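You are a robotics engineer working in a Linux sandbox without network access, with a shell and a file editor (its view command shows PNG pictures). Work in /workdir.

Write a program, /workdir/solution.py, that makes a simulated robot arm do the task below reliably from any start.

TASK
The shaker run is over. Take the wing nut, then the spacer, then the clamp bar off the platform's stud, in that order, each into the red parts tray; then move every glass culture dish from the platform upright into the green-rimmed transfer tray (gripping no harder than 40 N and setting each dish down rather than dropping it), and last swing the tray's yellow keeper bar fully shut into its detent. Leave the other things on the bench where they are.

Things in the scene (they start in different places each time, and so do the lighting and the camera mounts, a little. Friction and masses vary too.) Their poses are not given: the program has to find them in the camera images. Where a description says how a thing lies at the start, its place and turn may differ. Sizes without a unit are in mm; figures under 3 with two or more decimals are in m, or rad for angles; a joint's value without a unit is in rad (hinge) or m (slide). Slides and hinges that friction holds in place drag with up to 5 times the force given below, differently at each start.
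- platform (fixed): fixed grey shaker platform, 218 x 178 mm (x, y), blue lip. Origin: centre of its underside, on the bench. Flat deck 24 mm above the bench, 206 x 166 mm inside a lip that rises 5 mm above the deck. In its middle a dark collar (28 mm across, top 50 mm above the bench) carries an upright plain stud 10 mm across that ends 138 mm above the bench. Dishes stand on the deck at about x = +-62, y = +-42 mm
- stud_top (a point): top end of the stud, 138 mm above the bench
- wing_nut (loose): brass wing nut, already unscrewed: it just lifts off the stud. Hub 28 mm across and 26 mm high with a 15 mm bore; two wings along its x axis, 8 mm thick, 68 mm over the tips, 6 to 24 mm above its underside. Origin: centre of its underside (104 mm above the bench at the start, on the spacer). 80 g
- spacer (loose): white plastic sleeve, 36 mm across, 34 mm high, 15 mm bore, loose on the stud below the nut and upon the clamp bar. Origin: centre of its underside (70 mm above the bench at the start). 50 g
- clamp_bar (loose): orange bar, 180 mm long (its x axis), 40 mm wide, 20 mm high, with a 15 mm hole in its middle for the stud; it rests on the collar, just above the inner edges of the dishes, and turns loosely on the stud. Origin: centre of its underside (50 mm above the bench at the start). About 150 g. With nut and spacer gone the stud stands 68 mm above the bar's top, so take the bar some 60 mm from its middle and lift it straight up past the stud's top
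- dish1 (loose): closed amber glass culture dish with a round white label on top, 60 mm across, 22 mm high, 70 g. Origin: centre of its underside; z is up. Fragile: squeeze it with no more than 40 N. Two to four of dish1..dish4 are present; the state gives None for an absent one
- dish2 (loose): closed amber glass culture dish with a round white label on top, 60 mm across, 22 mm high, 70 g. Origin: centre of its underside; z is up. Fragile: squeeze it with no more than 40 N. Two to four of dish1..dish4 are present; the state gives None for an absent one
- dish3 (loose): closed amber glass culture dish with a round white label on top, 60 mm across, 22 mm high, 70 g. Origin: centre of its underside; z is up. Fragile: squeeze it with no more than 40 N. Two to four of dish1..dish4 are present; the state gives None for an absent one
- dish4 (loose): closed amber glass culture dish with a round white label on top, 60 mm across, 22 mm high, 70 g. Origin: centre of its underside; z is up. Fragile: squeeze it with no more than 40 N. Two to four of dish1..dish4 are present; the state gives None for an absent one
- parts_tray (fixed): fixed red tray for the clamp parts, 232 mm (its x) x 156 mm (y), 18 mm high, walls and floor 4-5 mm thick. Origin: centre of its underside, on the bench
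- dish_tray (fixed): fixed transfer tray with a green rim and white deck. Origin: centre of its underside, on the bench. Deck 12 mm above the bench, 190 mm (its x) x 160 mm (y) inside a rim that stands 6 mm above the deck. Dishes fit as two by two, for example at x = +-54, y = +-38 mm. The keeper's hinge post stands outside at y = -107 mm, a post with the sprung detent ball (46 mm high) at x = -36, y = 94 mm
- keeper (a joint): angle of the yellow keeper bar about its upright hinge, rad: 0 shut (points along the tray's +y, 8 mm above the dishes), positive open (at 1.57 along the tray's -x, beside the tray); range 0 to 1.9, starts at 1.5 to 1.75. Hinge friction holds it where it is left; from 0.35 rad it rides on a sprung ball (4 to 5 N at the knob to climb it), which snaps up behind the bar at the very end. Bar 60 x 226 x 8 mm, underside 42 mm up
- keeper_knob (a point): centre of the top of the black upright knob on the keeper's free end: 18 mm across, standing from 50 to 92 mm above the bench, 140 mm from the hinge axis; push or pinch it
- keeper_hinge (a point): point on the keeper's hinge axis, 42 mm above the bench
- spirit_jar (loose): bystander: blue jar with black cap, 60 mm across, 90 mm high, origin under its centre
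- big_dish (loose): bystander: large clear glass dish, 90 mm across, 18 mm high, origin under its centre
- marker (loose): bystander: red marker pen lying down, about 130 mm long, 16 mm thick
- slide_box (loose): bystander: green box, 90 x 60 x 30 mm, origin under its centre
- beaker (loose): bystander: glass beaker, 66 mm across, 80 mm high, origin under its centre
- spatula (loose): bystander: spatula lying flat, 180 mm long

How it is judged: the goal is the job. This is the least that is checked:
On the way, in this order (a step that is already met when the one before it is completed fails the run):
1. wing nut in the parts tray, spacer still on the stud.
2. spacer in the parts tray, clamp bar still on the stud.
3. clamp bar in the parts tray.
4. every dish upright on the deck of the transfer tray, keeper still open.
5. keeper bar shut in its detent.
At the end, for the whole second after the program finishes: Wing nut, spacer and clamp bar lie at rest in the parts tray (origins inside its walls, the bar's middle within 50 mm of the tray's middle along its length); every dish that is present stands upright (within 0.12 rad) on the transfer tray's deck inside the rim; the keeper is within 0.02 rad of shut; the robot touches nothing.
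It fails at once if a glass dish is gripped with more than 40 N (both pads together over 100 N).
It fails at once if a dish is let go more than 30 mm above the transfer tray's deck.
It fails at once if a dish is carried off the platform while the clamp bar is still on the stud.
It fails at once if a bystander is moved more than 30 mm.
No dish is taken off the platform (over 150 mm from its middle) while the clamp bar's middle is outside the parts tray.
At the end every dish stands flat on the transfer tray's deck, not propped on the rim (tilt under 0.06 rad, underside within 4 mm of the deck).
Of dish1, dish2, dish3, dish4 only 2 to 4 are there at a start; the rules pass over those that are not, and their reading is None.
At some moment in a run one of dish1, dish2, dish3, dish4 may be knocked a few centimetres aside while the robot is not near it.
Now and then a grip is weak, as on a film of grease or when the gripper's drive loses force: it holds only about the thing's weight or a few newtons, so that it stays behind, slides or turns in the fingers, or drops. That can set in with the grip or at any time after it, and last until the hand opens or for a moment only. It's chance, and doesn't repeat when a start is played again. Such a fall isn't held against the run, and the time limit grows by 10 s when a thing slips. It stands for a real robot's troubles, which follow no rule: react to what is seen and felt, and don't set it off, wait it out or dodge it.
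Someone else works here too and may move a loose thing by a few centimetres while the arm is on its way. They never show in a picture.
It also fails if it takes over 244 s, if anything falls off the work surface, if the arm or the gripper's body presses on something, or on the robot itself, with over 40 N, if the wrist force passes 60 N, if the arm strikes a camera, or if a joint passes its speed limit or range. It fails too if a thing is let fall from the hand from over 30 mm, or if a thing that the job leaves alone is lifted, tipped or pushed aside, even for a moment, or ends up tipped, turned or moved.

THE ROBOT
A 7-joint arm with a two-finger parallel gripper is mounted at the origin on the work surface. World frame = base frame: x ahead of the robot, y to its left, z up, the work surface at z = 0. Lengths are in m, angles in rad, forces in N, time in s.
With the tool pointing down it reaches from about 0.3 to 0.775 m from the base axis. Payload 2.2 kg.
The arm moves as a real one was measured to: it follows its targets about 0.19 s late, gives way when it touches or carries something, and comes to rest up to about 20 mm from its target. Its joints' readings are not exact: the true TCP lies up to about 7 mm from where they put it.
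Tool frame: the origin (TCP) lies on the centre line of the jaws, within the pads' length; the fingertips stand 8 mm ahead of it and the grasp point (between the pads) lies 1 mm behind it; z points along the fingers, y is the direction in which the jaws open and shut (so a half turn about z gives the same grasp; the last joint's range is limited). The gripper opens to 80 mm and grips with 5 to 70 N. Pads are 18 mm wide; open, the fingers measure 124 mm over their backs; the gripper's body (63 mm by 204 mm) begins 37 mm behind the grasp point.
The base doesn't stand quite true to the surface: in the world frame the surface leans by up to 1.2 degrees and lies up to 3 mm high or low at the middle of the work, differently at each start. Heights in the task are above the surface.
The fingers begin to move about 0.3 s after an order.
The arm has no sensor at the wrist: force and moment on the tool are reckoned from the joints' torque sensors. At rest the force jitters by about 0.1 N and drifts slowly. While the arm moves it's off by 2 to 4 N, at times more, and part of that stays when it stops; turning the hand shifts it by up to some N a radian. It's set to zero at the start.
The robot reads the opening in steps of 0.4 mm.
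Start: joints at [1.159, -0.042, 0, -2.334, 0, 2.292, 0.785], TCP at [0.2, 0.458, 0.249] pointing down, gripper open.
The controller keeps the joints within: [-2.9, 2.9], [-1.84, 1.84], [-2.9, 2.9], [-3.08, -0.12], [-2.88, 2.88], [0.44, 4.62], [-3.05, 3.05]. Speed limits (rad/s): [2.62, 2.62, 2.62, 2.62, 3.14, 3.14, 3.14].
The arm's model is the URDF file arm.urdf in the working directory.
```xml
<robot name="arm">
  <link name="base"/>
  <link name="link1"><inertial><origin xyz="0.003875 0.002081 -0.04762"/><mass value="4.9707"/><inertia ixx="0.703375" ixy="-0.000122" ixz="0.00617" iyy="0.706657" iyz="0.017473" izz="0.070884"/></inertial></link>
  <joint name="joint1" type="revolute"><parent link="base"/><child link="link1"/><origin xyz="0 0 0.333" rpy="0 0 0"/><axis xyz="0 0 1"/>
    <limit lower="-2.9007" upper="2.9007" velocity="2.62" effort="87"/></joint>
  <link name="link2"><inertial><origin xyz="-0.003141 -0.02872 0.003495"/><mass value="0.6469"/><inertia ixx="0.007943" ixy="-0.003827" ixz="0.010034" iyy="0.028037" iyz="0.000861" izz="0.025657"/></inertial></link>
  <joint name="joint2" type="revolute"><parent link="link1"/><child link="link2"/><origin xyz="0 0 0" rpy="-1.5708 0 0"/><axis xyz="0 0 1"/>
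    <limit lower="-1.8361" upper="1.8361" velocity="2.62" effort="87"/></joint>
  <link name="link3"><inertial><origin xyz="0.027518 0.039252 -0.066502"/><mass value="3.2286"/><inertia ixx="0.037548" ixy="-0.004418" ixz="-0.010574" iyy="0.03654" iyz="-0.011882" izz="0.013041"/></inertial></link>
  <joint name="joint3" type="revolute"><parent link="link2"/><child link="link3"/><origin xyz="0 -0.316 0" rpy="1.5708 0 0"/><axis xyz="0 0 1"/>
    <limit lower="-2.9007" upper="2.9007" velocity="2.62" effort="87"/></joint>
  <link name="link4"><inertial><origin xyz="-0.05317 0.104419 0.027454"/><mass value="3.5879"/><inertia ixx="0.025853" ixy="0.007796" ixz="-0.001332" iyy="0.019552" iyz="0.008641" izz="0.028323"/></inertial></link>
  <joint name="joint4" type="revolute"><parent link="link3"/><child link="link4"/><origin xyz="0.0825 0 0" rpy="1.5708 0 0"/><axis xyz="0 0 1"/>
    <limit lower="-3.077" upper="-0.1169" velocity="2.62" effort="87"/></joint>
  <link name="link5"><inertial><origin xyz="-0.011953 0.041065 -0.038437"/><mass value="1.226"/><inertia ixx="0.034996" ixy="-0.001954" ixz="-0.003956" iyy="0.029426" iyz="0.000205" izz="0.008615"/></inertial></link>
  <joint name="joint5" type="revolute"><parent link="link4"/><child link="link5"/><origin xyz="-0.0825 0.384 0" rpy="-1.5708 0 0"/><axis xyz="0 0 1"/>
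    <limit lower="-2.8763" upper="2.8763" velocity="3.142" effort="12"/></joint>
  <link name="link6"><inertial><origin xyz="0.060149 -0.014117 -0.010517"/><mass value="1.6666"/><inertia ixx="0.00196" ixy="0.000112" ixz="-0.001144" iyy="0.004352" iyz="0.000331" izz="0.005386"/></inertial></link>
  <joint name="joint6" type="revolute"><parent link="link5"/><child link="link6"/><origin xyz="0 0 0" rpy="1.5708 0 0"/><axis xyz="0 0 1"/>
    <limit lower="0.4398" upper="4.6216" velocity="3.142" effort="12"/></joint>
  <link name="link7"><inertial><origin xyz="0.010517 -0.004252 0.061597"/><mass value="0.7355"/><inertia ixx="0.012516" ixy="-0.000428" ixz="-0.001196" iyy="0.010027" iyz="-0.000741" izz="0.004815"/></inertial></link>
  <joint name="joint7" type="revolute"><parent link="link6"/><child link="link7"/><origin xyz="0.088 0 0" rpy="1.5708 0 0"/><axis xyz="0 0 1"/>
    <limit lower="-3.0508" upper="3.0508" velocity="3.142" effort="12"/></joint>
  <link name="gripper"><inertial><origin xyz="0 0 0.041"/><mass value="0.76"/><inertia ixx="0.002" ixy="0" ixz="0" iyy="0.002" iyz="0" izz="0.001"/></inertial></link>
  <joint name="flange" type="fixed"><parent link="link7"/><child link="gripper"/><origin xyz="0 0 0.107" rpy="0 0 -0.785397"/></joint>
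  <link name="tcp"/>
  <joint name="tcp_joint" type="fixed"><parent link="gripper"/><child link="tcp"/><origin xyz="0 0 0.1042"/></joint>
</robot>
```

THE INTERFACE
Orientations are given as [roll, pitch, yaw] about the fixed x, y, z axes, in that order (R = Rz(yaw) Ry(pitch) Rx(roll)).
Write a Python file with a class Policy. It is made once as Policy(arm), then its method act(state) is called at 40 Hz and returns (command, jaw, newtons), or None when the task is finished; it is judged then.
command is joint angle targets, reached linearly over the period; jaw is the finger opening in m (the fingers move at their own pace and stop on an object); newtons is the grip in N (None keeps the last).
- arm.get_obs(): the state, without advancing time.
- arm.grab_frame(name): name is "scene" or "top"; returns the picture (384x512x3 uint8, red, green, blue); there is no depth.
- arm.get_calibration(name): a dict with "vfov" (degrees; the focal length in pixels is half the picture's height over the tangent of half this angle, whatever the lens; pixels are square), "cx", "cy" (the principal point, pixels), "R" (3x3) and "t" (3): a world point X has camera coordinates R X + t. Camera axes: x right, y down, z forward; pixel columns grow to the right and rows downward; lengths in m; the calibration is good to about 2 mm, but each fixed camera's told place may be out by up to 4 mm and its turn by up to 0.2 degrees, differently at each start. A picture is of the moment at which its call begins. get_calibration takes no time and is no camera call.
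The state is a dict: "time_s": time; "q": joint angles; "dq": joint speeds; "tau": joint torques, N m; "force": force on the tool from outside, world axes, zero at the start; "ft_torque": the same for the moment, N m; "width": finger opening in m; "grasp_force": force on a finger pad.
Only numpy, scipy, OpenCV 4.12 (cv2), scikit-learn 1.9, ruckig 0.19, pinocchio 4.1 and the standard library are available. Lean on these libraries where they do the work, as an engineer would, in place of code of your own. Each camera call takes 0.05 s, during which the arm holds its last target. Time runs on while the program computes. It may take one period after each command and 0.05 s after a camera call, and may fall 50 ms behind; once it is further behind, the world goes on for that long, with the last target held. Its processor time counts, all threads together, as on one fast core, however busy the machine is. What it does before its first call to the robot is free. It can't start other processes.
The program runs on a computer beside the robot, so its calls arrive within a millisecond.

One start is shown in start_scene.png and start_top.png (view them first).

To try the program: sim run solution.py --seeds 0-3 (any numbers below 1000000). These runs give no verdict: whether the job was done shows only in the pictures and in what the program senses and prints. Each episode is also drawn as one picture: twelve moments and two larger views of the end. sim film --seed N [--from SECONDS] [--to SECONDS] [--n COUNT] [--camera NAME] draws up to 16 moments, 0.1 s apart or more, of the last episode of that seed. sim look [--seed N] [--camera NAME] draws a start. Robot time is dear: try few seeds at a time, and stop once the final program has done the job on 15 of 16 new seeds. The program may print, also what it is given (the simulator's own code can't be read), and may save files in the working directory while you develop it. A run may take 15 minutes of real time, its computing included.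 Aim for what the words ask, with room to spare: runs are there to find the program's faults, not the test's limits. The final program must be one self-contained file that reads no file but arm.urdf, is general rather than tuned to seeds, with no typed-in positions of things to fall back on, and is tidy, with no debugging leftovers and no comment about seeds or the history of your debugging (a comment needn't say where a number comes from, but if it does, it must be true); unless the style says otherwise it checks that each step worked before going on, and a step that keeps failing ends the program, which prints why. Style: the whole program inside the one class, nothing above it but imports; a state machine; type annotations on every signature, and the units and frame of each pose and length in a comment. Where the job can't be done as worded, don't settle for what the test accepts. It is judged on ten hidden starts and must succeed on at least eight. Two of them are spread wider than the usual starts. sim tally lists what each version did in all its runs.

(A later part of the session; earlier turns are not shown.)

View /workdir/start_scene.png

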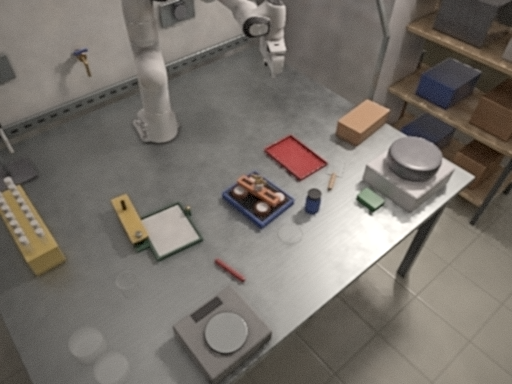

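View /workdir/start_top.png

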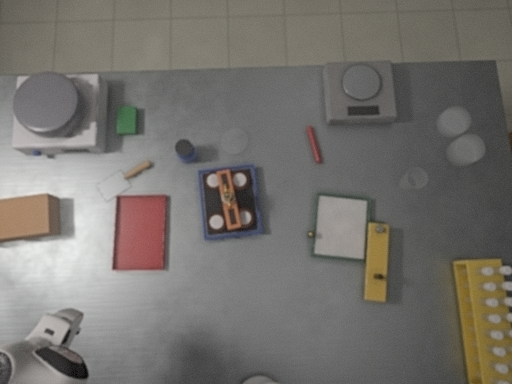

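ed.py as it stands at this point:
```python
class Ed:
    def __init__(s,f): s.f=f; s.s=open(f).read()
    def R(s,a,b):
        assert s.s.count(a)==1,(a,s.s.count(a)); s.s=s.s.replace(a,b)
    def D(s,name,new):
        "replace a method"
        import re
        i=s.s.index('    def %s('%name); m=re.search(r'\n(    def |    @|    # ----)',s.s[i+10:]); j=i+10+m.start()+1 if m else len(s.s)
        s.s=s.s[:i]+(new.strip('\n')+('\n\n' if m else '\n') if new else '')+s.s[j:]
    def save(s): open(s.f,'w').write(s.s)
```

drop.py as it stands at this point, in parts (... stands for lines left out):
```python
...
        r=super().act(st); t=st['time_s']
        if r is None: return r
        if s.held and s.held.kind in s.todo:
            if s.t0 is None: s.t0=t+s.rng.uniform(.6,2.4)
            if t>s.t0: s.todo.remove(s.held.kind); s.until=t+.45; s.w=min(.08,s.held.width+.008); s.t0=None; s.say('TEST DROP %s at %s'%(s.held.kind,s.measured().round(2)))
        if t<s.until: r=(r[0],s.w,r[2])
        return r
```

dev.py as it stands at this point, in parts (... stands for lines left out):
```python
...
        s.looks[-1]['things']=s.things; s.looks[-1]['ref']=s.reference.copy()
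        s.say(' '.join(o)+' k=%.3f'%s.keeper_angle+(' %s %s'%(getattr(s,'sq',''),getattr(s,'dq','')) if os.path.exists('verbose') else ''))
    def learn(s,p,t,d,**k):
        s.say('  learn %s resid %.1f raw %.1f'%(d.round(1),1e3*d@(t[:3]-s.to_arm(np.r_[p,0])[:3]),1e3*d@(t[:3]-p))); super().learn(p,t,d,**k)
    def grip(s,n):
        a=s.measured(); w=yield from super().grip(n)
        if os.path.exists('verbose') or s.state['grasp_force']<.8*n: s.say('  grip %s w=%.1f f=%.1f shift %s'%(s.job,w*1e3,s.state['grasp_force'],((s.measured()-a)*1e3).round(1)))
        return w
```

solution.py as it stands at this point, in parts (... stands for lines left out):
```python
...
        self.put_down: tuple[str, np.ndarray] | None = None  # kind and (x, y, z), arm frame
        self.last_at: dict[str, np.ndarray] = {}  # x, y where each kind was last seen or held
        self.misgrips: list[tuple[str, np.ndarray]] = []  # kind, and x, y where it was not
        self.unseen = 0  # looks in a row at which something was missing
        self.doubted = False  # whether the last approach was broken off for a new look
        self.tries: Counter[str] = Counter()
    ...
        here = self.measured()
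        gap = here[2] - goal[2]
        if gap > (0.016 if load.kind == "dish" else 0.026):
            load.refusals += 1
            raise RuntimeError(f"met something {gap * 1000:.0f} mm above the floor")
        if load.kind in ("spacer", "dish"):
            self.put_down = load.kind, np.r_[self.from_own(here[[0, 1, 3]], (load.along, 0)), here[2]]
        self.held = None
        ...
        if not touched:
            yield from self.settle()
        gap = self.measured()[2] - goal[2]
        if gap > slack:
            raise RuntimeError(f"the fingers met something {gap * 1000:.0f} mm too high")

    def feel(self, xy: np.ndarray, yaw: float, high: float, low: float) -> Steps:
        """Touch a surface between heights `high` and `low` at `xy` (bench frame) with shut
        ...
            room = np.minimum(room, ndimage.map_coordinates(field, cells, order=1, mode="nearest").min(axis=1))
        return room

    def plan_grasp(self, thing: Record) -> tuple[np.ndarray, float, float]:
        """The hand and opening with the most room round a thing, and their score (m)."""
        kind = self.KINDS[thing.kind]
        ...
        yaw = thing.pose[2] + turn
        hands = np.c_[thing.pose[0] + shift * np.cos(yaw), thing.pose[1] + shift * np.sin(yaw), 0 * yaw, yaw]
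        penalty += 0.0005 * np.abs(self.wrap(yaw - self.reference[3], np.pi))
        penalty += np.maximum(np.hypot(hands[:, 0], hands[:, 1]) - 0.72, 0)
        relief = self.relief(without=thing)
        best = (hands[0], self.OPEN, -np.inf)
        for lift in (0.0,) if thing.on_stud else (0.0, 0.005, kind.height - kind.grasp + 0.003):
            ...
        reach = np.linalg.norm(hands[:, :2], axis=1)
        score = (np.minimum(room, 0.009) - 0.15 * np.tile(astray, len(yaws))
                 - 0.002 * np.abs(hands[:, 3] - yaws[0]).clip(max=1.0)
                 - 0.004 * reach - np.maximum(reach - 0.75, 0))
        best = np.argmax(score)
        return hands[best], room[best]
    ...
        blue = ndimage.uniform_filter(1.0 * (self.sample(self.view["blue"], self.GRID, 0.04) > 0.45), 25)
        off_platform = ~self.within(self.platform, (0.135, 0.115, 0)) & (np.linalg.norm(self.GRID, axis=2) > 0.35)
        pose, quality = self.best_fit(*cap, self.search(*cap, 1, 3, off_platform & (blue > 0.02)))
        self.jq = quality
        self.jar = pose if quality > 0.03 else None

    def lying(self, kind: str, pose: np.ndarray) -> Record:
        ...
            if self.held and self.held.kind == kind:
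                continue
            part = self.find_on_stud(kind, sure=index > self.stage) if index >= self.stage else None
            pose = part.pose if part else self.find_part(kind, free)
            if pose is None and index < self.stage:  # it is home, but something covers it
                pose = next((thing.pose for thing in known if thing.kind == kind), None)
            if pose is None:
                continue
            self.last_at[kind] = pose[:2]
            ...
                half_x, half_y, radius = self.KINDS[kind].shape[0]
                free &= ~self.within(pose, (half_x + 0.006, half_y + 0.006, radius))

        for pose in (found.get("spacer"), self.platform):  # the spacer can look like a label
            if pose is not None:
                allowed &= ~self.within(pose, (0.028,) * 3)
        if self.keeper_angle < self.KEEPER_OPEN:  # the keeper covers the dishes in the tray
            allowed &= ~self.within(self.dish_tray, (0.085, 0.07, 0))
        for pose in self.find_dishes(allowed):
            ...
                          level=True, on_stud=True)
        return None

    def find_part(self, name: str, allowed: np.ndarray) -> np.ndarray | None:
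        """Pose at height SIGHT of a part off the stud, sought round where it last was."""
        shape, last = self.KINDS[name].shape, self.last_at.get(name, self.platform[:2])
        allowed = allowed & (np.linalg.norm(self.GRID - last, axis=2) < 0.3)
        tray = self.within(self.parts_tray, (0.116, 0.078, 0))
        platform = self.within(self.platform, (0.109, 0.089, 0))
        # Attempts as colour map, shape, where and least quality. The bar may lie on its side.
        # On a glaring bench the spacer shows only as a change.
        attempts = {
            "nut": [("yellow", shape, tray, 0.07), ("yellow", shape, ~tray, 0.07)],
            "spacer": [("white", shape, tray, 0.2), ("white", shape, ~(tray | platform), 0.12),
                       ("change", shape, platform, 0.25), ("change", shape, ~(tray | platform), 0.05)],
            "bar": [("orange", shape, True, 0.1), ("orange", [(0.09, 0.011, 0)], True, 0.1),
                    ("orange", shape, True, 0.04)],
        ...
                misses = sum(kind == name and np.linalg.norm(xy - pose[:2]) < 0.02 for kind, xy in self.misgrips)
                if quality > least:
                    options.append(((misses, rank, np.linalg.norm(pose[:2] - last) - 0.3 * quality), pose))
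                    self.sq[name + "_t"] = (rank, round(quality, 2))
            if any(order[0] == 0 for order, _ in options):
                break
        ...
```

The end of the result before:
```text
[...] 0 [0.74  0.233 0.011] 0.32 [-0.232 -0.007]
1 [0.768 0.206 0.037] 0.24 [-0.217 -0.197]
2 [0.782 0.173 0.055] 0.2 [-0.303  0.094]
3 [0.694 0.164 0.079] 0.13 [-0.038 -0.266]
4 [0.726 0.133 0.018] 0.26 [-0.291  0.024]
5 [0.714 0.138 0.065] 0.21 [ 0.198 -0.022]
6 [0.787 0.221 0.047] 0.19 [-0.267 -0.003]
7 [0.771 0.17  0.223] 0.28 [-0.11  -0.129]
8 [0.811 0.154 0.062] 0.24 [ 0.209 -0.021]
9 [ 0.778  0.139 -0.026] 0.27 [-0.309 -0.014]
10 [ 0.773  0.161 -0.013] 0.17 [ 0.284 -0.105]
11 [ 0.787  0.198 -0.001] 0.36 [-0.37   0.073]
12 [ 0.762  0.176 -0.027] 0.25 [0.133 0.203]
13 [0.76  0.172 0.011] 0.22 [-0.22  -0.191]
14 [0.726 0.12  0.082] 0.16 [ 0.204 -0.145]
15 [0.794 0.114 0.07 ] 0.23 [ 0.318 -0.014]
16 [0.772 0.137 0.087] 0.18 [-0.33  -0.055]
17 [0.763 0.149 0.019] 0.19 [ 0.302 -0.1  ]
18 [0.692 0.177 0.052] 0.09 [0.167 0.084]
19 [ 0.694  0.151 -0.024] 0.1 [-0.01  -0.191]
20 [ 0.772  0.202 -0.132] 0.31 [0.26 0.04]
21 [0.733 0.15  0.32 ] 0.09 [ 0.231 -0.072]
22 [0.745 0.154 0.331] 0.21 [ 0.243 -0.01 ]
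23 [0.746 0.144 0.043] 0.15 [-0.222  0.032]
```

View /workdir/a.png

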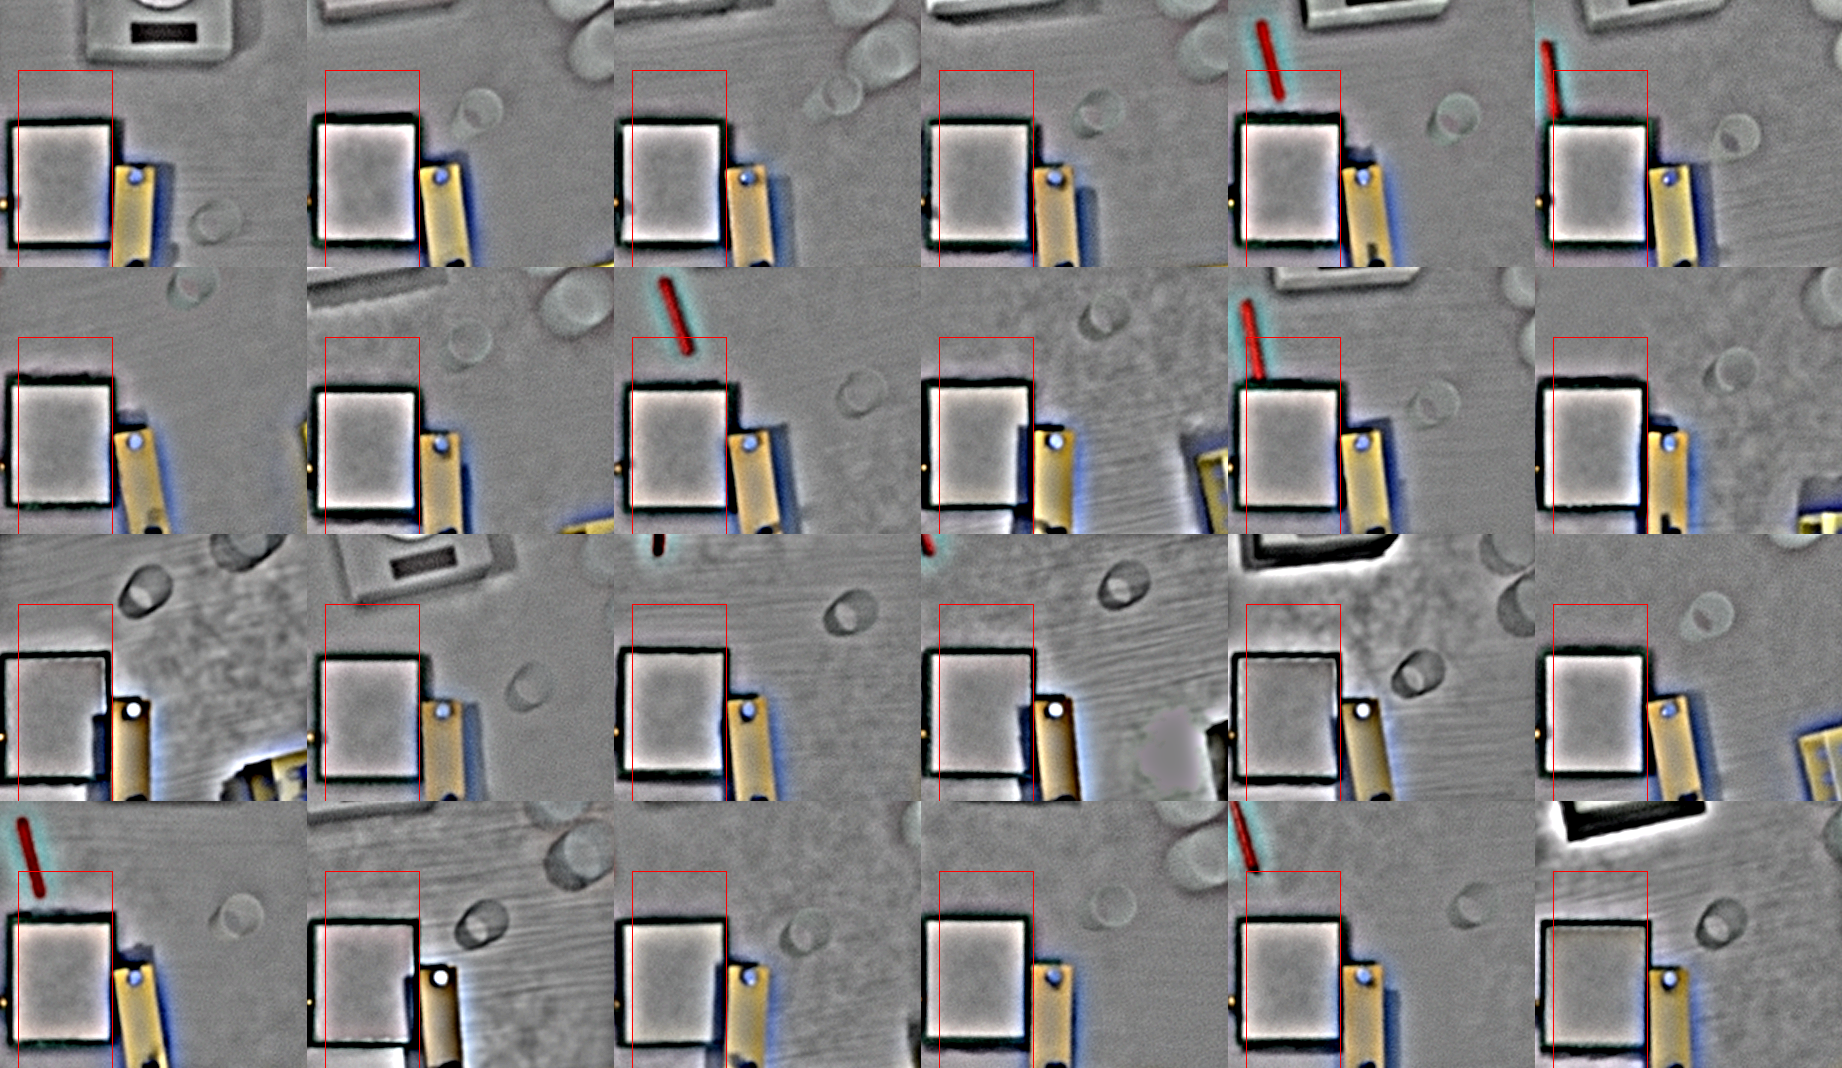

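```bash
cd /workdir; python - <<'E'
from ed import Ed
e=Ed('solution.py');R,D=e.R,e.D
R('''            pose = part.pose if part else self.find_part(kind, free)
            if pose is None and index < self.stage:  # it is home, but something covers it
                pose = next((thing.pose for thing in known if thing.kind == kind), None)
''','''            home = next((thing.pose for thing in known if thing.kind == kind and self.is_home(thing)), None)
            pose = part.pose if part else self.find_part(kind, free, 0.35 if home is None else 0.09)
            if pose is None:  # if it was home, something now covers it
                pose = home
''')
R('''def find_part(self, name: str, allowed: np.ndarray)''','''def find_part(self, name: str, allowed: np.ndarray, radius: float)''')
R("sought round where it last was","within `radius` of where it last was")
R("axis=2) < 0.3)","axis=2) < radius)")
R('''        platform = self.within(self.platform, (0.109, 0.089, 0))
        # Attempts''','''        platform = self.within(self.platform, (0.109, 0.089, 0))
        bench = ~(tray | platform)
        # Attempts''')
R('''("yellow", shape, ~tray, 0.07)],''','''("yellow", shape, bench, 0.1),
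                    ("brass", shape, platform, 0.15), ("yellow", shape, platform, 0.07)],''')
e.s=e.s.replace("shape, ~(tray | platform),","shape, bench,")
R('''        for pose in (found.get("spacer"), self.platform):  # the spacer can look like a label
            if pose is not None:
                allowed &= ~self.within(pose, (0.028,) * 3)
''','''        # The spacer can look like a label.
        if "spacer" in found:
            allowed &= ~self.within(found["spacer"], (0.028,) * 3)
        elif any(part.kind == "spacer" for part in seated):
            allowed &= ~self.within(np.r_[self.along_ray(self.platform[:2], 0.1, self.SIGHT), 0], (0.028,) * 3)
''')
R('''        self.unseen = 0  #''','''        self.blocked: list[np.ndarray] = []  # hands that could not be reached from above
        self.unseen = 0  #''')
R('''            load.refusals += 1
''','''            load.refusals += 1
            self.blocked.append(hand)
''')
R('''        if gap > slack:
''','''        if gap > slack:
            self.blocked.append(hand)
''')
R('''        penalty += np.maximum(np.hypot(hands[:, 0], hands[:, 1]) - 0.72, 0)
''','''        penalty += np.maximum(np.hypot(hands[:, 0], hands[:, 1]) - 0.75, 0) + self.distrust(hands)
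''')
R("np.maximum(reach - 0.75, 0))","np.maximum(reach - 0.75, 0) - self.distrust(hands))")
R('''    def plan_grasp(''','''    def distrust(self, hands: np.ndarray) -> np.ndarray:
        """A penalty, m, for each of `hands` that resembles one that was blocked."""
        penalty = np.zeros(len(hands))
        for hand in self.blocked:
            apart = np.hypot(np.linalg.norm(hands[:, :2] - hand[:2], axis=1) / 0.012,
                             self.wrap(hands[:, 3] - hand[3], np.pi) / 0.4)
            penalty += 0.008 * np.maximum(1 - apart, 0)
        return penalty

    def plan_grasp(''')
R("        self.jq = quality\n","")
R("self.jar = pose if quality > 0.03 else None","self.jar = pose if quality > 0.03 else self.jar")
R("self.sq[name + \"_t\"] = (rank","self.sq[name + \"_t\"] = (rank")
e.save()
e=Ed('drop.py');e.R("s.until=t+.45","s.until=t+.2");e.R("s.rng.uniform(.6,2.4)","s.rng.uniform(.9,2.8)");e.save()
e=Ed('dev.py');e.R("        s.say('  learn %s","        if os.path.exists('verbose2'): s.say('  learn %s")
e.R("    def grip(s,n):","""    def learn_from_placing(s):
        if s.put_down:
            k,t=s.put_down; b=s.to_bench(np.r_[t,0])[:2]; d=[x.pose[:2]-b for x in s.all_of(k)]
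            if d: s.say('  placed miss %s'%(min(d,key=np.linalg.norm)*1e3).round(1))
        super().learn_from_placing()
    def plan_grasp(s,t):
        r=super().plan_grasp(t); s.gp=r; return r
    def grip(s,n):""")
e.R("s.say('  grip %s w","s.say('  sc %.1f'%(s.gp[2]*1e3)+'  grip %s w")
e.save()
E
sim run drop.py --seeds 3-6 | cut -c1-240
```

```text
seed 3: ran (168.02 s, 6.74 s of it while the program computed)
  peaks (forces smoothed over 0.04 s; joint_speed as a share of its limit): {'wrist_N': 25.93, 'joint_speed': 0.68}; upsets: ['dish3 knocked at 29.9 s']
  printed:
    [ 13.1 s] d:P(-60,42,z24) b:P(0,0,z50) s:P(0,0,z70) n:P(0,0,z104) k=1.645 {'bar': 0.18, 'spacer': 0.06, 'nut': 0.43} [0.44, 0.19, 0.06, 0.05, -0.01, -0.01]
    [ 17.8 s]   sc 20.8  grip nut w=26.4 f=35.0 shift [-0.  -0.  -0.1  0.1]
    [ 19.8 s] TEST DROP nut at [ 0.52  0.09  0.12 -0.06]
    [ 20.8 s] nut: it slipped out of the fingers
    [ 22.9 s] d:P(-60,43,z24) b:P(0,0,z50) s:P(0,0,z70) n:R(-64,58,z4) k=1.645 {'bar': 0.16, 'spacer': 0.5, 'nut': 0.1, 'nut_t': (0, 0.34)} [0.44, 0.17, 0.08, 0.04, 0.02, 0.0]
    [ 28.4 s]   sc 10.3  grip nut w=26.1 f=35.0 shift [-0.  -0.  -0.1  0. ]
    [ 34.7 s] b:P(0,0,z50) s:P(0,0,z70) n:R(-62,33,z4) k=1.645 {'bar': 0.15, 'spacer': 0.5, 'nut': 0.09, 'nut_t': (0, 0.3)} [0.18, 0.11, 0.05, 0.04, 0.02, 0.02]
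    [ 39.5 s]   sc 10.3  grip measuring the stud w=9.4 f=39.9 shift [1.2 0.  0.1 0.3]
    [ 43.0 s]   sc 10.3  grip measuring the stud w=9.4 f=40.0 shift [-0.1 -0.8  0.   0.7]
    [ 50.3 s]   sc -1.5  grip spacer w=34.4 f=35.0 shift [0.1 0.  0.1 0.1]
    [ 51.8 s] TEST DROP spacer at [ 0.59 -0.08  0.18 -0.65]
    [ 52.9 s] spacer: it slipped out of the fingers
    [ 55.2 s] b:P(0,0,z50) n:R(-62,33,z4) s:P(43,-56,z24) k=1.645 {'bar': 0.29, 'spacer': 0.06, 'nut': 0.09, 'nut_t': (0, 0.3), 'spacer_t': (2, 0.54)} [0.17, 0.11, 0.08, 0.06, 0.04, 0.01]
    [ 60.7 s]   sc 20.4  grip spacer w=44.9 f=35.0 shift [-0.   0.  -0.1  0.1]
    [ 68.0 s] b:P(0,0,z50) n:R(-62,33,z4) s:R(30,37,z4) k=1.645 {'bar': 0.29, 'spacer': 0.07, 'nut': 0.09, 'nut_t': (0, 0.3), 'spacer_t': (0, 0.45)} [0.16, 0.11, 0.09, 0.06, 0.03, 0.02]
    [ 68.0 s]   placed miss [-4.3 -2.4]
    [ 72.6 s]   sc 10.4  grip nut w=26.1 f=35.3 shift [-0.  -0.  -0.1  0. ]
    [ 78.6 s] b:P(0,0,z50) n:R(-62,33,z4) s:R(30,37,z4) k=1.645 {'bar': 0.29, 'spacer': 0.07, 'nut': 0.09, 'nut_t': (0, 0.3), 'spacer_t': (0, 0.45)} [0.16, 0.11, 0.06, 0.05, 0.05, 0.02]
    [ 83.2 s]   sc 10.4  grip nut w=26.1 f=35.3 shift [-0.  -0.  -0.1 -0. ]
    [ 89.3 s] b:P(0,0,z50) n:R(-62,33,z4) s:R(30,36,z4) k=1.644 {'bar': 0.29, 'spacer': 0.07, 'nut': 0.09, 'nut_t': (0, 0.3), 'spacer_t': (0, 0.46)} [0.17, 0.12, 0.09, 0.07, 0.06, 0.02]
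    [ 94.0 s]   sc 10.4  grip nut w=26.1 f=34.9 shift [-0.  -0.  -0.1  0. ]
    [100.0 s] b:P(0,0,z50) n:R(-61,33,z4) s:R(30,37,z4) k=1.645 {'bar': 0.29, 'spacer': 0.07, 'nut': 0.09, 'nut_t': (0, 0.31), 'spacer_t': (0, 0.45)} [0.17, 0.12, 0.09, 0.06, 0.04, 0.01]
    [105.1 s]   sc 6.8  grip bar w=39.5 f=69.8 shift [ 0.  0. -0.  0.]
    [107.8 s] TEST DROP bar at [ 0.49  0.13  0.16 -0.11]
    [108.9 s] bar: it slipped out of the fingers
    [110.7 s] d:P(-47,6,z24) d:P(61,39,z24) n:R(-61,33,z4) s:R(30,37,z4) b:R(-2,-38,z4) k=1.645 {'bar': -0.0, 'spacer': 0.07, 'nut': 0.09, 'nut_t': (0, 0.13), 'spacer_t': (0, 0.44), 'bar_t': (0, 0.28)} [0.76, 0.68, 0.1, 0.06, 0.04, 0.01]
    [116.4 s]   sc 13.0  grip dish 1 w=59.4 f=28.0 shift [-0.   0.  -0.1  0. ]
    [117.5 s] TEST DROP dish at [ 0.52 -0.1   0.08  0.28]
    [118.7 s] dish 1: it slipped out of the fingers
    [121.0 s] d:P(-47,6,z24) d:P(52,71,z29~) n:R(-61,32,z4) s:R(30,36,z4) b:R(-2,-38,z4) k=1.644 {'bar': -0.0, 'spacer': 0.07, 'nut': 0.09, 'nut_t': (0, 0.13), 'spacer_t': (0, 0.45), 'bar_t': (0, 0.27)} [0.71, 0.68, 0.11, 0.07, 0.05, 0.01]
    [130.8 s]   sc 13.0  grip dish 1 w=59.7 f=27.9 shift [-0.   0.  -0.1  0. ]
    [137.6 s] d:G(-52,41,z12) d:P(-47,6,z24) n:R(-61,32,z4) s:R(30,37,z4) b:R(-2,-37,z4) k=1.644 {'bar': -0.0, 'spacer': 0.07, 'nut': 0.09, 'nut_t': (0, 0.14), 'spacer_t': (0, 0.45), 'bar_t': (0, 0.26)} [0.68, 0.46, 0.11, 0.06, 0.04, 0.01]
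    [137.6 s]   placed miss [-1.8  2.6]
    [143.8 s]   sc 9.4  grip dish 2 w=59.4 f=28.0 shift [-0.   0.  -0.1 -0. ]
    [151.9 s] d:G(50,39,z12) d:G(-52,41,z12) n:R(-61,32,z4) s:R(30,37,z4) b:R(-2,-38,z4) k=1.644 {'bar': -0.0, 'spacer': 0.07, 'nut': 0.09, 'nut_t': (0, 0.13), 'spacer_t': (0, 0.45), 'bar_t': (0, 0.29)} [0.46, 0.46, 0.1, 0.05, 0.05, 0.02]
    [151.9 s]   placed miss [-2.4  0.5]
    [157.9 s]   sc 9.4  grip shutting the keeper w=17.4 f=40.0 shift [-0.1 -0.1 -0.1 -0.2]
    [165.8 s] n:R(-61,32,z4) s:R(30,37,z4) b:R(-2,-38,z4) k=-0.006 {'bar': -0.0, 'spacer': 0.07, 'nut': 0.09, 'nut_t': (0, 0.13), 'spacer_t': (0, 0.44), 'bar_t': (0, 0.3)} [0.1, 0.07, 0.06, 0.05, 0.04, 0.0]
    [165.8 s] done: 2 dishes moved, keeper at -0.006 rad
    data/r22398380.pkl skew [0. 0. 0. 0. 0. 0. 0. 0. 0.]
seed 4: ran (195.2 s, 8.62 s of it while the program computed)
  peaks (forces smoothed over 0.04 s; joint_speed as a share of its limit): {'wrist_N': 21.85, 'joint_speed': 0.58}
  printed:
    [ 11.9 s] d:P(-63,-41,z24) d:P(60,-45,z24) d:P(-61,39,z24) b:P(0,0,z50) s:P(0,0,z70) n:P(0,0,z104) k=1.698 {'bar': 0.14, 'spacer': 0.11, 'nut': 0.47} [0.57, 0.46, 0.25, 0.04, -0.0, -0.03]
    [ 16.8 s]   sc 20.9  grip nut w=26.4 f=35.2 shift [0.4 0.4 0.4 0.4]
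    [ 19.2 s] TEST DROP nut at [ 0.5   0.05  0.08 -0.1 ]
    [ 20.2 s] nut: it slipped out of the fingers
    [ 22.5 s] d:P(-63,-40,z24) d:P(60,-45,z24) d:P(-61,39,z24) b:P(0,0,z50) s:P(0,0,z70) n:R(-74,55,z4) k=1.698 {'bar': 0.16, 'spacer': 0.46, 'nut': 0.09, 'nut_t': (0, 0.26)} [0.55, 0.48, 0.27, 0.03, 0.0, -0.05]
    [ 27.1 s]   sc 10.5  grip nut w=25.7 f=34.9 shift [0.1 1.4 0.4 2.6]
    [ 33.7 s] d:P(-63,-40,z24) d:P(60,-45,z24) d:P(-61,39,z24) b:P(0,0,z50) s:P(0,0,z70) n:R(-57,35,z4) k=1.698 {'bar': 0.16, 'spacer': 0.46, 'nut': 0.09, 'nut_t': (0, 0.25)} [0.55, 0.48, 0.26, 0.04, 0.0, -0.05]
    [ 38.3 s]   sc 10.5  grip measuring the stud w=9.4 f=40.0 shift [ 5.7 -3.2 -0.  -9.8]
    [ 41.7 s]   sc 10.5  grip measuring the stud w=9.4 f=40.1 shift [1.2 2.7 0.2 4.9]
    [ 49.8 s]   sc -1.2  grip spacer w=34.4 f=35.0 shift [ 4.2  1.1  2.1 -2. ]
    [ 52.1 s] TEST DROP spacer at [0.53 0.16 0.13 2.37]
    [ 53.2 s] spacer: it slipped out of the fingers
    [ 55.4 s] d:P(-63,-40,z24) d:P(60,-45,z24) d:P(-61,39,z24) b:P(0,0,z50) n:R(-57,35,z4) s:R(24,-32,z4) k=1.698 {'bar': 0.29, 'spacer': -0.26, 'nut': 0.09, 'nut_t': (0, 0.26), 'spacer_t': (0, 0.57)} [0.55, 0.48, 0.27, 0.07, 0.05, 0.04]
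    [ 61.0 s]   sc 20.4  grip spacer w=36.2 f=35.0 shift [ 0.  -0.1 -0.1 -0.2]
    [ 68.1 s] d:P(-63,-40,z24) d:P(60,-45,z24) d:P(-61,39,z24) b:P(0,0,z50) n:R(-57,35,z4) s:R(27,36,z4) k=1.698 {'bar': 0.29, 'spacer': -0.26, 'nut': 0.09, 'nut_t': (0, 0.24), 'spacer_t': (0, 0.62)} [0.55, 0.48, 0.27, 0.05, 0.04, 0.04]
    [ 68.1 s]   placed miss [-6.5  1.3]
    [ 72.8 s]   sc 10.4  grip nut w=26.1 f=8.0 shift [0.2 0.1 0.1 0.3]
    [ 72.8 s] nut: the grip is weak, gripping again
    [ 74.7 s]   sc 10.4  grip nut w=25.7 f=35.0 shift [-0.   0.   0.   0.1]
    [ 81.0 s] d:P(-63,-40,z24) d:P(60,-45,z24) d:P(-61,39,z24) b:P(0,0,z50) n:R(-62,36,z4) s:R(27,37,z4) k=1.698 {'bar': 0.29, 'spacer': -0.26, 'nut': 0.09, 'nut_t': (0, 0.27), 'spacer_t': (0, 0.62)} [0.55, 0.48, 0.27, 0.07, 0.05, 0.03]
    [ 85.7 s]   sc 10.5  grip nut w=25.7 f=35.0 shift [0.2 0.1 0.2 0.1]
    [ 91.7 s] d:P(-63,-40,z24) d:P(60,-45,z24) d:P(-61,39,z24) b:P(0,0,z50) n:R(-62,36,z4) s:R(27,37,z4) k=1.698 {'bar': 0.29, 'spacer': -0.26, 'nut': 0.09, 'nut_t': (0, 0.27), 'spacer_t': (0, 0.61)} [0.55, 0.48, 0.27, 0.06, 0.05, 0.04]
    [ 96.4 s]   sc 10.5  grip nut w=25.7 f=34.9 shift [0.2 0.1 0.2 0.1]
    [102.4 s] d:P(-63,-40,z24) d:P(60,-45,z24) d:P(-61,39,z24) b:P(0,0,z50) n:R(-62,36,z4) s:R(27,37,z4) k=1.698 {'bar': 0.29, 'spacer': -0.26, 'nut': 0.09, 'nut_t': (0, 0.27), 'spacer_t': (0, 0.61)} [0.54, 0.48, 0.28, 0.06, 0.03, 0.03]
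    [107.8 s]   sc 6.8  grip bar w=39.5 f=69.4 shift [0.2 0.1 0.1 0.2]
    [108.9 s] TEST DROP bar at [ 0.42  0.29  0.14 -0.33]
    [110.0 s] bar: it slipped out of the fingers
    [111.7 s] d:P(61,-47,z24) d:P(-61,38,z24) b:P(0,0,z50) n:R(-62,36,z4) s:R(27,36,z4) k=1.698 {'bar': 0.18, 'spacer': -0.26, 'nut': 0.09, 'nut_t': (0, 0.31), 'spacer_t': (0, 0.56)} [0.57, 0.54, 0.14, 0.08, 0.06, 0.05]
    [117.3 s]   sc 7.6  grip bar w=39.5 f=69.5 shift [0.2 0.2 0.3 0.2]
    [126.2 s] d:P(-61,38,z24) d:P(-66,-38,z24) d:P(61,-46,z24) n:R(-62,36,z4) s:R(26,38,z4) b:R(8,-20,z4) k=1.698 {'bar': -0.01, 'spacer': -0.26, 'nut': 0.09, 'nut_t': (0, 0.27), 'spacer_t': (0, 0.63), 'bar_t': (0, 0.3)} [0.61, 0.6, 0.6, 0.
    [132.3 s]   sc 12.9  grip dish 1 w=59.4 f=28.0 shift [-0.  0.  0. -0.]
    [134.5 s] TEST DROP dish at [ 0.5   0.04  0.08 -1.15]
    [135.8 s] dish 1: it slipped out of the fingers
    [138.3 s] d:R(-21,-106,z0) d:P(-65,-38,z24) d:P(-61,38,z24) n:R(-62,36,z4) s:R(26,38,z4) b:R(7,-20,z4) k=1.698 {'bar': -0.01, 'spacer': -0.26, 'nut': 0.09, 'nut_t': (0, 0.28), 'spacer_t': (0, 0.67), 'bar_t': (0, 0.3)} [0.61, 0.61, 0.39,
    [144.2 s]   sc 12.7  grip dish 1 w=59.4 f=28.0 shift [-0.  -0.  -0.1  0. ]
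    [152.1 s] d:G(-56,46,z12) d:R(-21,-106,z0) d:P(-61,38,z24) n:R(-62,36,z4) s:R(26,38,z4) b:R(7,-20,z4) k=1.698 {'bar': -0.01, 'spacer': -0.26, 'nut': 0.09, 'nut_t': (0, 0.28), 'spacer_t': (0, 0.67), 'bar_t': (0, 0.3)} [0.61, 0.41, 0.36, 
    [152.1 s]   placed miss [-5.3  7.2]
    [157.6 s]   sc 13.0  grip dish 2 w=59.4 f=28.0 shift [ 0.  0.  0. -0.]
    [165.4 s] d:G(-56,46,z12) d:G(46,36,z12) d:R(-21,-106,z0) n:R(-62,36,z4) s:R(26,38,z4) b:R(7,-20,z4) k=1.698 {'bar': -0.01, 'spacer': -0.26, 'nut': 0.09, 'nut_t': (0, 0.28), 'spacer_t': (0, 0.67), 'bar_t': (0, 0.3)} [0.39, 0.36, 0.35, 0
    [165.4 s]   placed miss [-6.8 -2.2]
    [171.3 s]   sc 6.5  grip dish 3 w=59.4 f=27.9 shift [ 0. -0. -0. -0.]
    [178.3 s] d:G(-56,46,z12) d:G(46,36,z12) d:G(-56,-37,z12) n:R(-62,36,z4) s:R(26,38,z4) b:R(7,-20,z4) k=1.698 {'bar': -0.01, 'spacer': -0.26, 'nut': 0.09, 'nut_t': (0, 0.28), 'spacer_t': (0, 0.67), 'bar_t': (0, 0.3)} [0.37, 0.36, 0.35, 0
    [178.3 s]   placed miss [-6.7 -2.7]
    [184.3 s]   sc 6.5  grip shutting the keeper w=17.4 f=40.0 shift [-0.1 -0.1 -0.1 -0.1]
    [192.9 s] n:R(-62,36,z4) s:R(26,38,z4) b:R(7,-20,z4) k=-0.010 {'bar': -0.01, 'spacer': -0.26, 'nut': 0.09, 'nut_t': (0, 0.28), 'spacer_t': (0, 0.67), 'bar_t': (0, 0.3)} [0.07, 0.07, 0.05, 0.05, 0.04, -0.02]
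    [192.9 s] done: 3 dishes moved, keeper at -0.010 rad
    data/r22401567.pkl skew [0. 0. 0. 0. 0. 0. 0. 0. 0.]
seed 5: ran (162.33 s, 6.41 s of it while the program computed)
  peaks (forces smoothed over 0.04 s; joint_speed as a share of its limit): {'wrist_N': 19.63, 'joint_speed': 0.66}; upsets: ['dish4 knocked at 61.8 s']
  printed:
    [ 12.7 s] d:P(-63,-40,z24) d:P(63,44,z24) b:P(0,0,z50) s:P(0,0,z70) n:P(0,0,z104) k=1.678 {'bar': 0.25, 'spacer': 0.06, 'nut': 0.43} [0.59, 0.25, 0.07, 0.05, 0.03, -0.01]
    [ 17.6 s]   sc 20.4  grip nut w=26.4 f=35.0 shift [ 1.6  0.2  0.6 -0.1]
    [ 18.9 s] nut: it slipped out of the fingers
    [ 20.7 s] d:P(63,44,z24) b:P(0,0,z50) s:P(0,0,z70) n:P(0,0,z104) k=1.678 {'bar': 0.26, 'spacer': 0.1, 'nut': 0.38} [0.59, 0.23, 0.08, 0.05, 0.03, 0.02]
    [ 25.5 s]   sc 20.4  grip nut w=24.6 f=30.6 shift [1.2 0.5 0.5 0.5]
    [ 25.5 s] TEST DROP nut at [ 0.52  0.09  0.12 -1.32]
    [ 26.6 s] nut: it slipped out of the fingers
    [ 28.2 s] d:P(63,44,z24) b:P(0,0,z50) s:P(0,0,z70) n:P(0,0,z104) k=1.678 {'bar': 0.25, 'spacer': 0.02, 'nut': 0.46} [0.6, 0.23, 0.06, 0.06, 0.02, 0.01]
    [ 33.0 s]   sc 20.4  grip nut w=26.8 f=34.5 shift [ 1.3 -0.3  0.5 -0.9]
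    [ 40.5 s] d:P(63,44,z24) b:P(0,0,z50) s:P(0,0,z70) n:R(-65,22,z4) k=1.679 {'bar': 0.2, 'spacer': 0.45, 'nut': 0.03, 'nut_t': (0, 0.49)} [0.6, 0.23, 0.06, 0.06, 0.05, 0.02]
    [ 45.2 s]   sc 20.4  grip measuring the stud w=9.4 f=40.0 shift [ 0.5 -3.7 -0.  -5.9]
    [ 48.7 s]   sc 20.4  grip measuring the stud w=9.4 f=40.0 shift [3.7 0.8 0.1 1.8]
    [ 57.4 s]   sc -1.3  grip spacer w=34.8 f=2.3 shift [-0.  0. -0.  0.]
    [ 57.4 s] spacer: the grip is weak, gripping again
    [ 59.2 s]   sc -1.3  grip spacer w=34.0 f=35.0 shift [ 0. -0.  0. -0.]
    [ 61.0 s] TEST DROP spacer at [ 0.52  0.09  0.19 -0.11]
    [ 62.0 s] spacer: it slipped out of the fingers
    [ 64.2 s] b:P(0,0,z50) n:R(-65,22,z4) s:R(-68,15,z31) k=1.679 {'bar': 0.35, 'spacer': 0.06, 'nut': 0.03, 'nut_t': (0, 0.26), 'spacer_t': (0, 0.21)} [0.23, 0.08, 0.06, 0.05, 0.05, 0.03]
    [ 69.1 s]   sc 21.0  grip spacer w=0.4 f=0.0 shift [ 0.   0.  -0.1  0. ]
    [ 70.4 s] spacer: gripped 0 mm instead of 35
    [ 72.5 s] b:P(0,0,z50) n:R(-65,22,z4) s:R(-127,-105,z0) k=1.679 {'bar': 0.35, 'spacer': 0.07, 'nut': 0.03, 'nut_t': (0, 0.49), 'spacer_t': (1, 0.12)} [0.23, 0.09, 0.08, 0.06, 0.05, 0.05]
    [ 77.2 s]   sc 21.0  grip spacer w=39.5 f=32.3 shift [ 0.  0. -0.  0.]
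    [ 84.4 s] b:P(0,0,z50) n:R(-65,22,z4) s:R(21,44,z4) k=1.679 {'bar': 0.36, 'spacer': 0.07, 'nut': 0.03, 'nut_t': (0, 0.49), 'spacer_t': (0, 0.21)} [0.24, 0.08, 0.05, 0.05, 0.05, 0.04]
    [ 84.4 s]   placed miss [-6.9  3.7]
    [ 89.5 s]   sc 6.4  grip bar w=39.8 f=69.6 shift [ 0.   0.  -0.   0.1]
    [ 90.4 s] TEST DROP bar at [0.48 0.06 0.13 0.39]
    [ 91.5 s] bar: it slipped out of the fingers
    [ 93.0 s] b:P(0,0,z50) n:R(-65,22,z4) s:R(21,44,z4) k=1.678 {'bar': 0.37, 'spacer': 0.07, 'nut': 0.03, 'nut_t': (0, 0.49), 'spacer_t': (0, 0.21)} [0.18, 0.1, 0.07, 0.07, 0.05, 0.04]
    [ 97.4 s]   sc 6.3  grip bar w=39.8 f=68.7 shift [ 0. -0. -0. -0.]
    [107.2 s] d:P(65,4,z24) d:P(-64,-37,z24) n:R(-67,25,z4) s:R(22,44,z4) b:R(3,-17,z4) k=1.679 {'bar': 0.0, 'spacer': 0.07, 'nut': 0.03, 'nut_t': (0, 0.08), 'spacer_t': (0, 0.52), 'bar_t': (0, 0.33)} [0.84, 0.79, 0.12, 0.1, 0.1, -0.03]
    [113.0 s]   sc 13.0  grip dish 1 w=59.4 f=28.0 shift [-0.   0.  -0.1 -0. ]
    [115.5 s] TEST DROP dish at [ 0.56 -0.08  0.08  2.07]
    [116.7 s] dish 1: it slipped out of the fingers
    [119.3 s] d:G(-65,40,z12) d:P(-64,-37,z24) n:R(-67,25,z4) s:R(22,44,z4) b:R(3,-17,z4) k=1.678 {'bar': 0.0, 'spacer': 0.07, 'nut': 0.03, 'nut_t': (0, 0.08), 'spacer_t': (0, 0.52), 'bar_t': (0, 0.34)} [0.84, 0.38, 0.11, 0.09, 0.08, -0.04]
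    [124.1 s]   sc 12.9  grip dish 1 w=59.4 f=28.0 shift [ 0.   0.  -0.1  0.1]
    [132.2 s] d:G(-56,36,z12) d:P(-64,-37,z24) n:R(-67,25,z4) s:R(22,44,z4) b:R(3,-17,z4) k=1.678 {'bar': 0.0, 'spacer': 0.07, 'nut': 0.03, 'nut_t': (0, 0.08), 'spacer_t': (0, 0.54), 'bar_t': (0, 0.34)} [0.84, 0.35, 0.12, 0.1, 0.08, -0.03]
    [132.2 s]   placed miss [-6.4 -2.1]
    [136.9 s]   sc 12.8  grip dish 2 w=59.4 f=28.0 shift [-0.  -0.  -0.1 -0. ]
    [145.4 s] d:G(-56,36,z12) d:G(46,39,z12) n:R(-67,25,z4) s:R(21,44,z4) b:R(3,-17,z4) k=1.679 {'bar': 0.0, 'spacer': 0.07, 'nut': 0.03, 'nut_t': (0, 0.08), 'spacer_t': (0, 0.52), 'bar_t': (0, 0.34)} [0.38, 0.35, 0.12, 0.1, 0.1, -0.04]
    [145.4 s]   placed miss [-6.4  1.2]
    [151.5 s]   sc 12.8  grip shutting the keeper w=17.4 f=40.0 shift [-0.1 -0.1 -0.1 -0.2]
    [160.2 s] n:R(-67,25,z4) s:R(21,44,z4) b:R(3,-17,z4) k=-0.004 {'bar': 0.0, 'spacer': 0.07, 'nut': 0.03, 'nut_t': (0, 0.08), 'spacer_t': (0, 0.54), 'bar_t': (0, 0.34)} [0.13, 0.1, 0.1, 0.08, 0.07, -0.03]
    [160.2 s] done: 2 dishes moved, keeper at -0.004 rad
    data/r22399901.pkl skew [0. 0. 0. 0. 0. 0. 0. 0. 0.]
seed 6: ran (67.68 s, 2.75 s of it while the program computed)
  peaks (forces smoothed over 0.04 s; joint_speed as a share of its limit): {'wrist_N': 14.67, 'joint_speed': 0.53}; upsets: ['dish1 knocked at 20.1 s']
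  printed:
    [ 13.5 s] d:P(57,-41,z24) d:P(-70,-42,z24) d:P(63,40,z24) b:P(0,0,z50) s:P(0,0,z70) n:P(0,0,z104) k=1.745 {'bar': 0.14, 'spacer': 0.14, 'nut': 0.38} [0.49, 0.4, 0.31, 0.05, 0.02, 0.01]
    [ 18.2 s]   sc 21.0  grip nut w=26.1 f=34.9 shift [ 1.  -2.7  1.4 -3.6]
    [ 20.1 s] TEST DROP nut at [ 0.58  0.07  0.13 -0.03]
    [ 21.1 s] nut: it slipped out of the fingers
    [ 23.6 s] d:P(56,-54,z24) d:P(-71,-41,z24) b:P(0,0,z50) s:P(0,0,z70) n:R(-61,-30,z4) k=1.746 {'bar': 0.14, 'spacer': 0.41, 'nut': 0.08, 'nut_t': (0, 0.27)} [0.49, 0.33, 0.22, 0.09, 0.04, 0.02]
    [ 27.9 s]   sc 21.0  grip measuring the stud w=9.4 f=40.1 shift [ 9.9  0.1 -0.  -6.6]
    [ 31.4 s]   sc 21.0  grip measuring the stud w=8.3 f=38.8 shift [-0.1 -0.7  0.  -0.9]
    [ 36.9 s] spacer: the fingers met something 8 mm too high
    [ 38.9 s] d:P(56,-54,z24) d:P(-71,-41,z24) b:P(0,0,z50) s:P(0,0,z70) n:R(-61,-30,z4) k=1.746 {'bar': 0.14, 'spacer': 0.42, 'nut': 0.08, 'nut_t': (0, 0.29)} [0.5, 0.32, 0.2, 0.08, 0.04, 0.02]
    [ 42.7 s] spacer: the fingers met something 8 mm too high
    [ 44.8 s] d:P(56,-54,z24) d:P(-71,-41,z24) b:P(0,0,z50) s:P(0,0,z70) n:R(-61,-30,z4) k=1.745 {'bar': 0.14, 'spacer': 0.42, 'nut': 0.08, 'nut_t': (0, 0.29)} [0.5, 0.32, 0.2, 0.09, 0.05, 0.02]
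    [ 48.7 s] spacer: the fingers met something 8 mm too high
    [ 50.8 s] d:P(56,-54,z24) d:P(-71,-42,z24) b:P(0,0,z50) s:P(0,0,z70) n:R(-61,-30,z4) k=1.746 {'bar': 0.14, 'spacer': 0.42, 'nut': 0.08, 'nut_t': (0, 0.29)} [0.5, 0.32, 0.2, 0.08, 0.04, -0.02]
    [ 54.7 s] spacer: the fingers met something 8 mm too high
    [ 56.8 s] d:P(56,-54,z24) d:P(-71,-42,z24) b:P(0,0,z50) s:P(0,0,z70) n:R(-61,-30,z4) k=1.746 {'bar': 0.14, 'spacer': 0.42, 'nut': 0.08, 'nut_t': (0, 0.29)} [0.5, 0.32, 0.2, 0.08, 0.05, 0.02]
    [ 61.0 s] spacer: the fingers met something 8 mm too high
    [ 63.3 s] d:P(56,-54,z24) d:P(-71,-41,z24) b:P(0,0,z50) s:P(0,0,z70) n:R(-61,-30,z4) k=1.746 {'bar': 0.14, 'spacer': 0.42, 'nut': 0.08, 'nut_t': (0, 0.29)} [0.49, 0.32, 0.2, 0.09, 0.05, 0.02]
    [ 66.3 s] spacer: the fingers met something 7 mm too high
    [ 66.3 s] giving up, spacer failed 6 times: the fingers met something 7 mm too high
    data/r22387707.pkl skew [0. 0. 0. 0. 0. 0. 0. 0. 0.]
seed 3 drawn, picture: /workdir/pics/film_36_3.png
seed 4 drawn, picture: /workdir/pics/film_36_4.png
seed 5 drawn, picture: /workdir/pics/film_36_5.png
seed 6 drawn, picture: /workdir/pics/film_36_6.png
4 run
```

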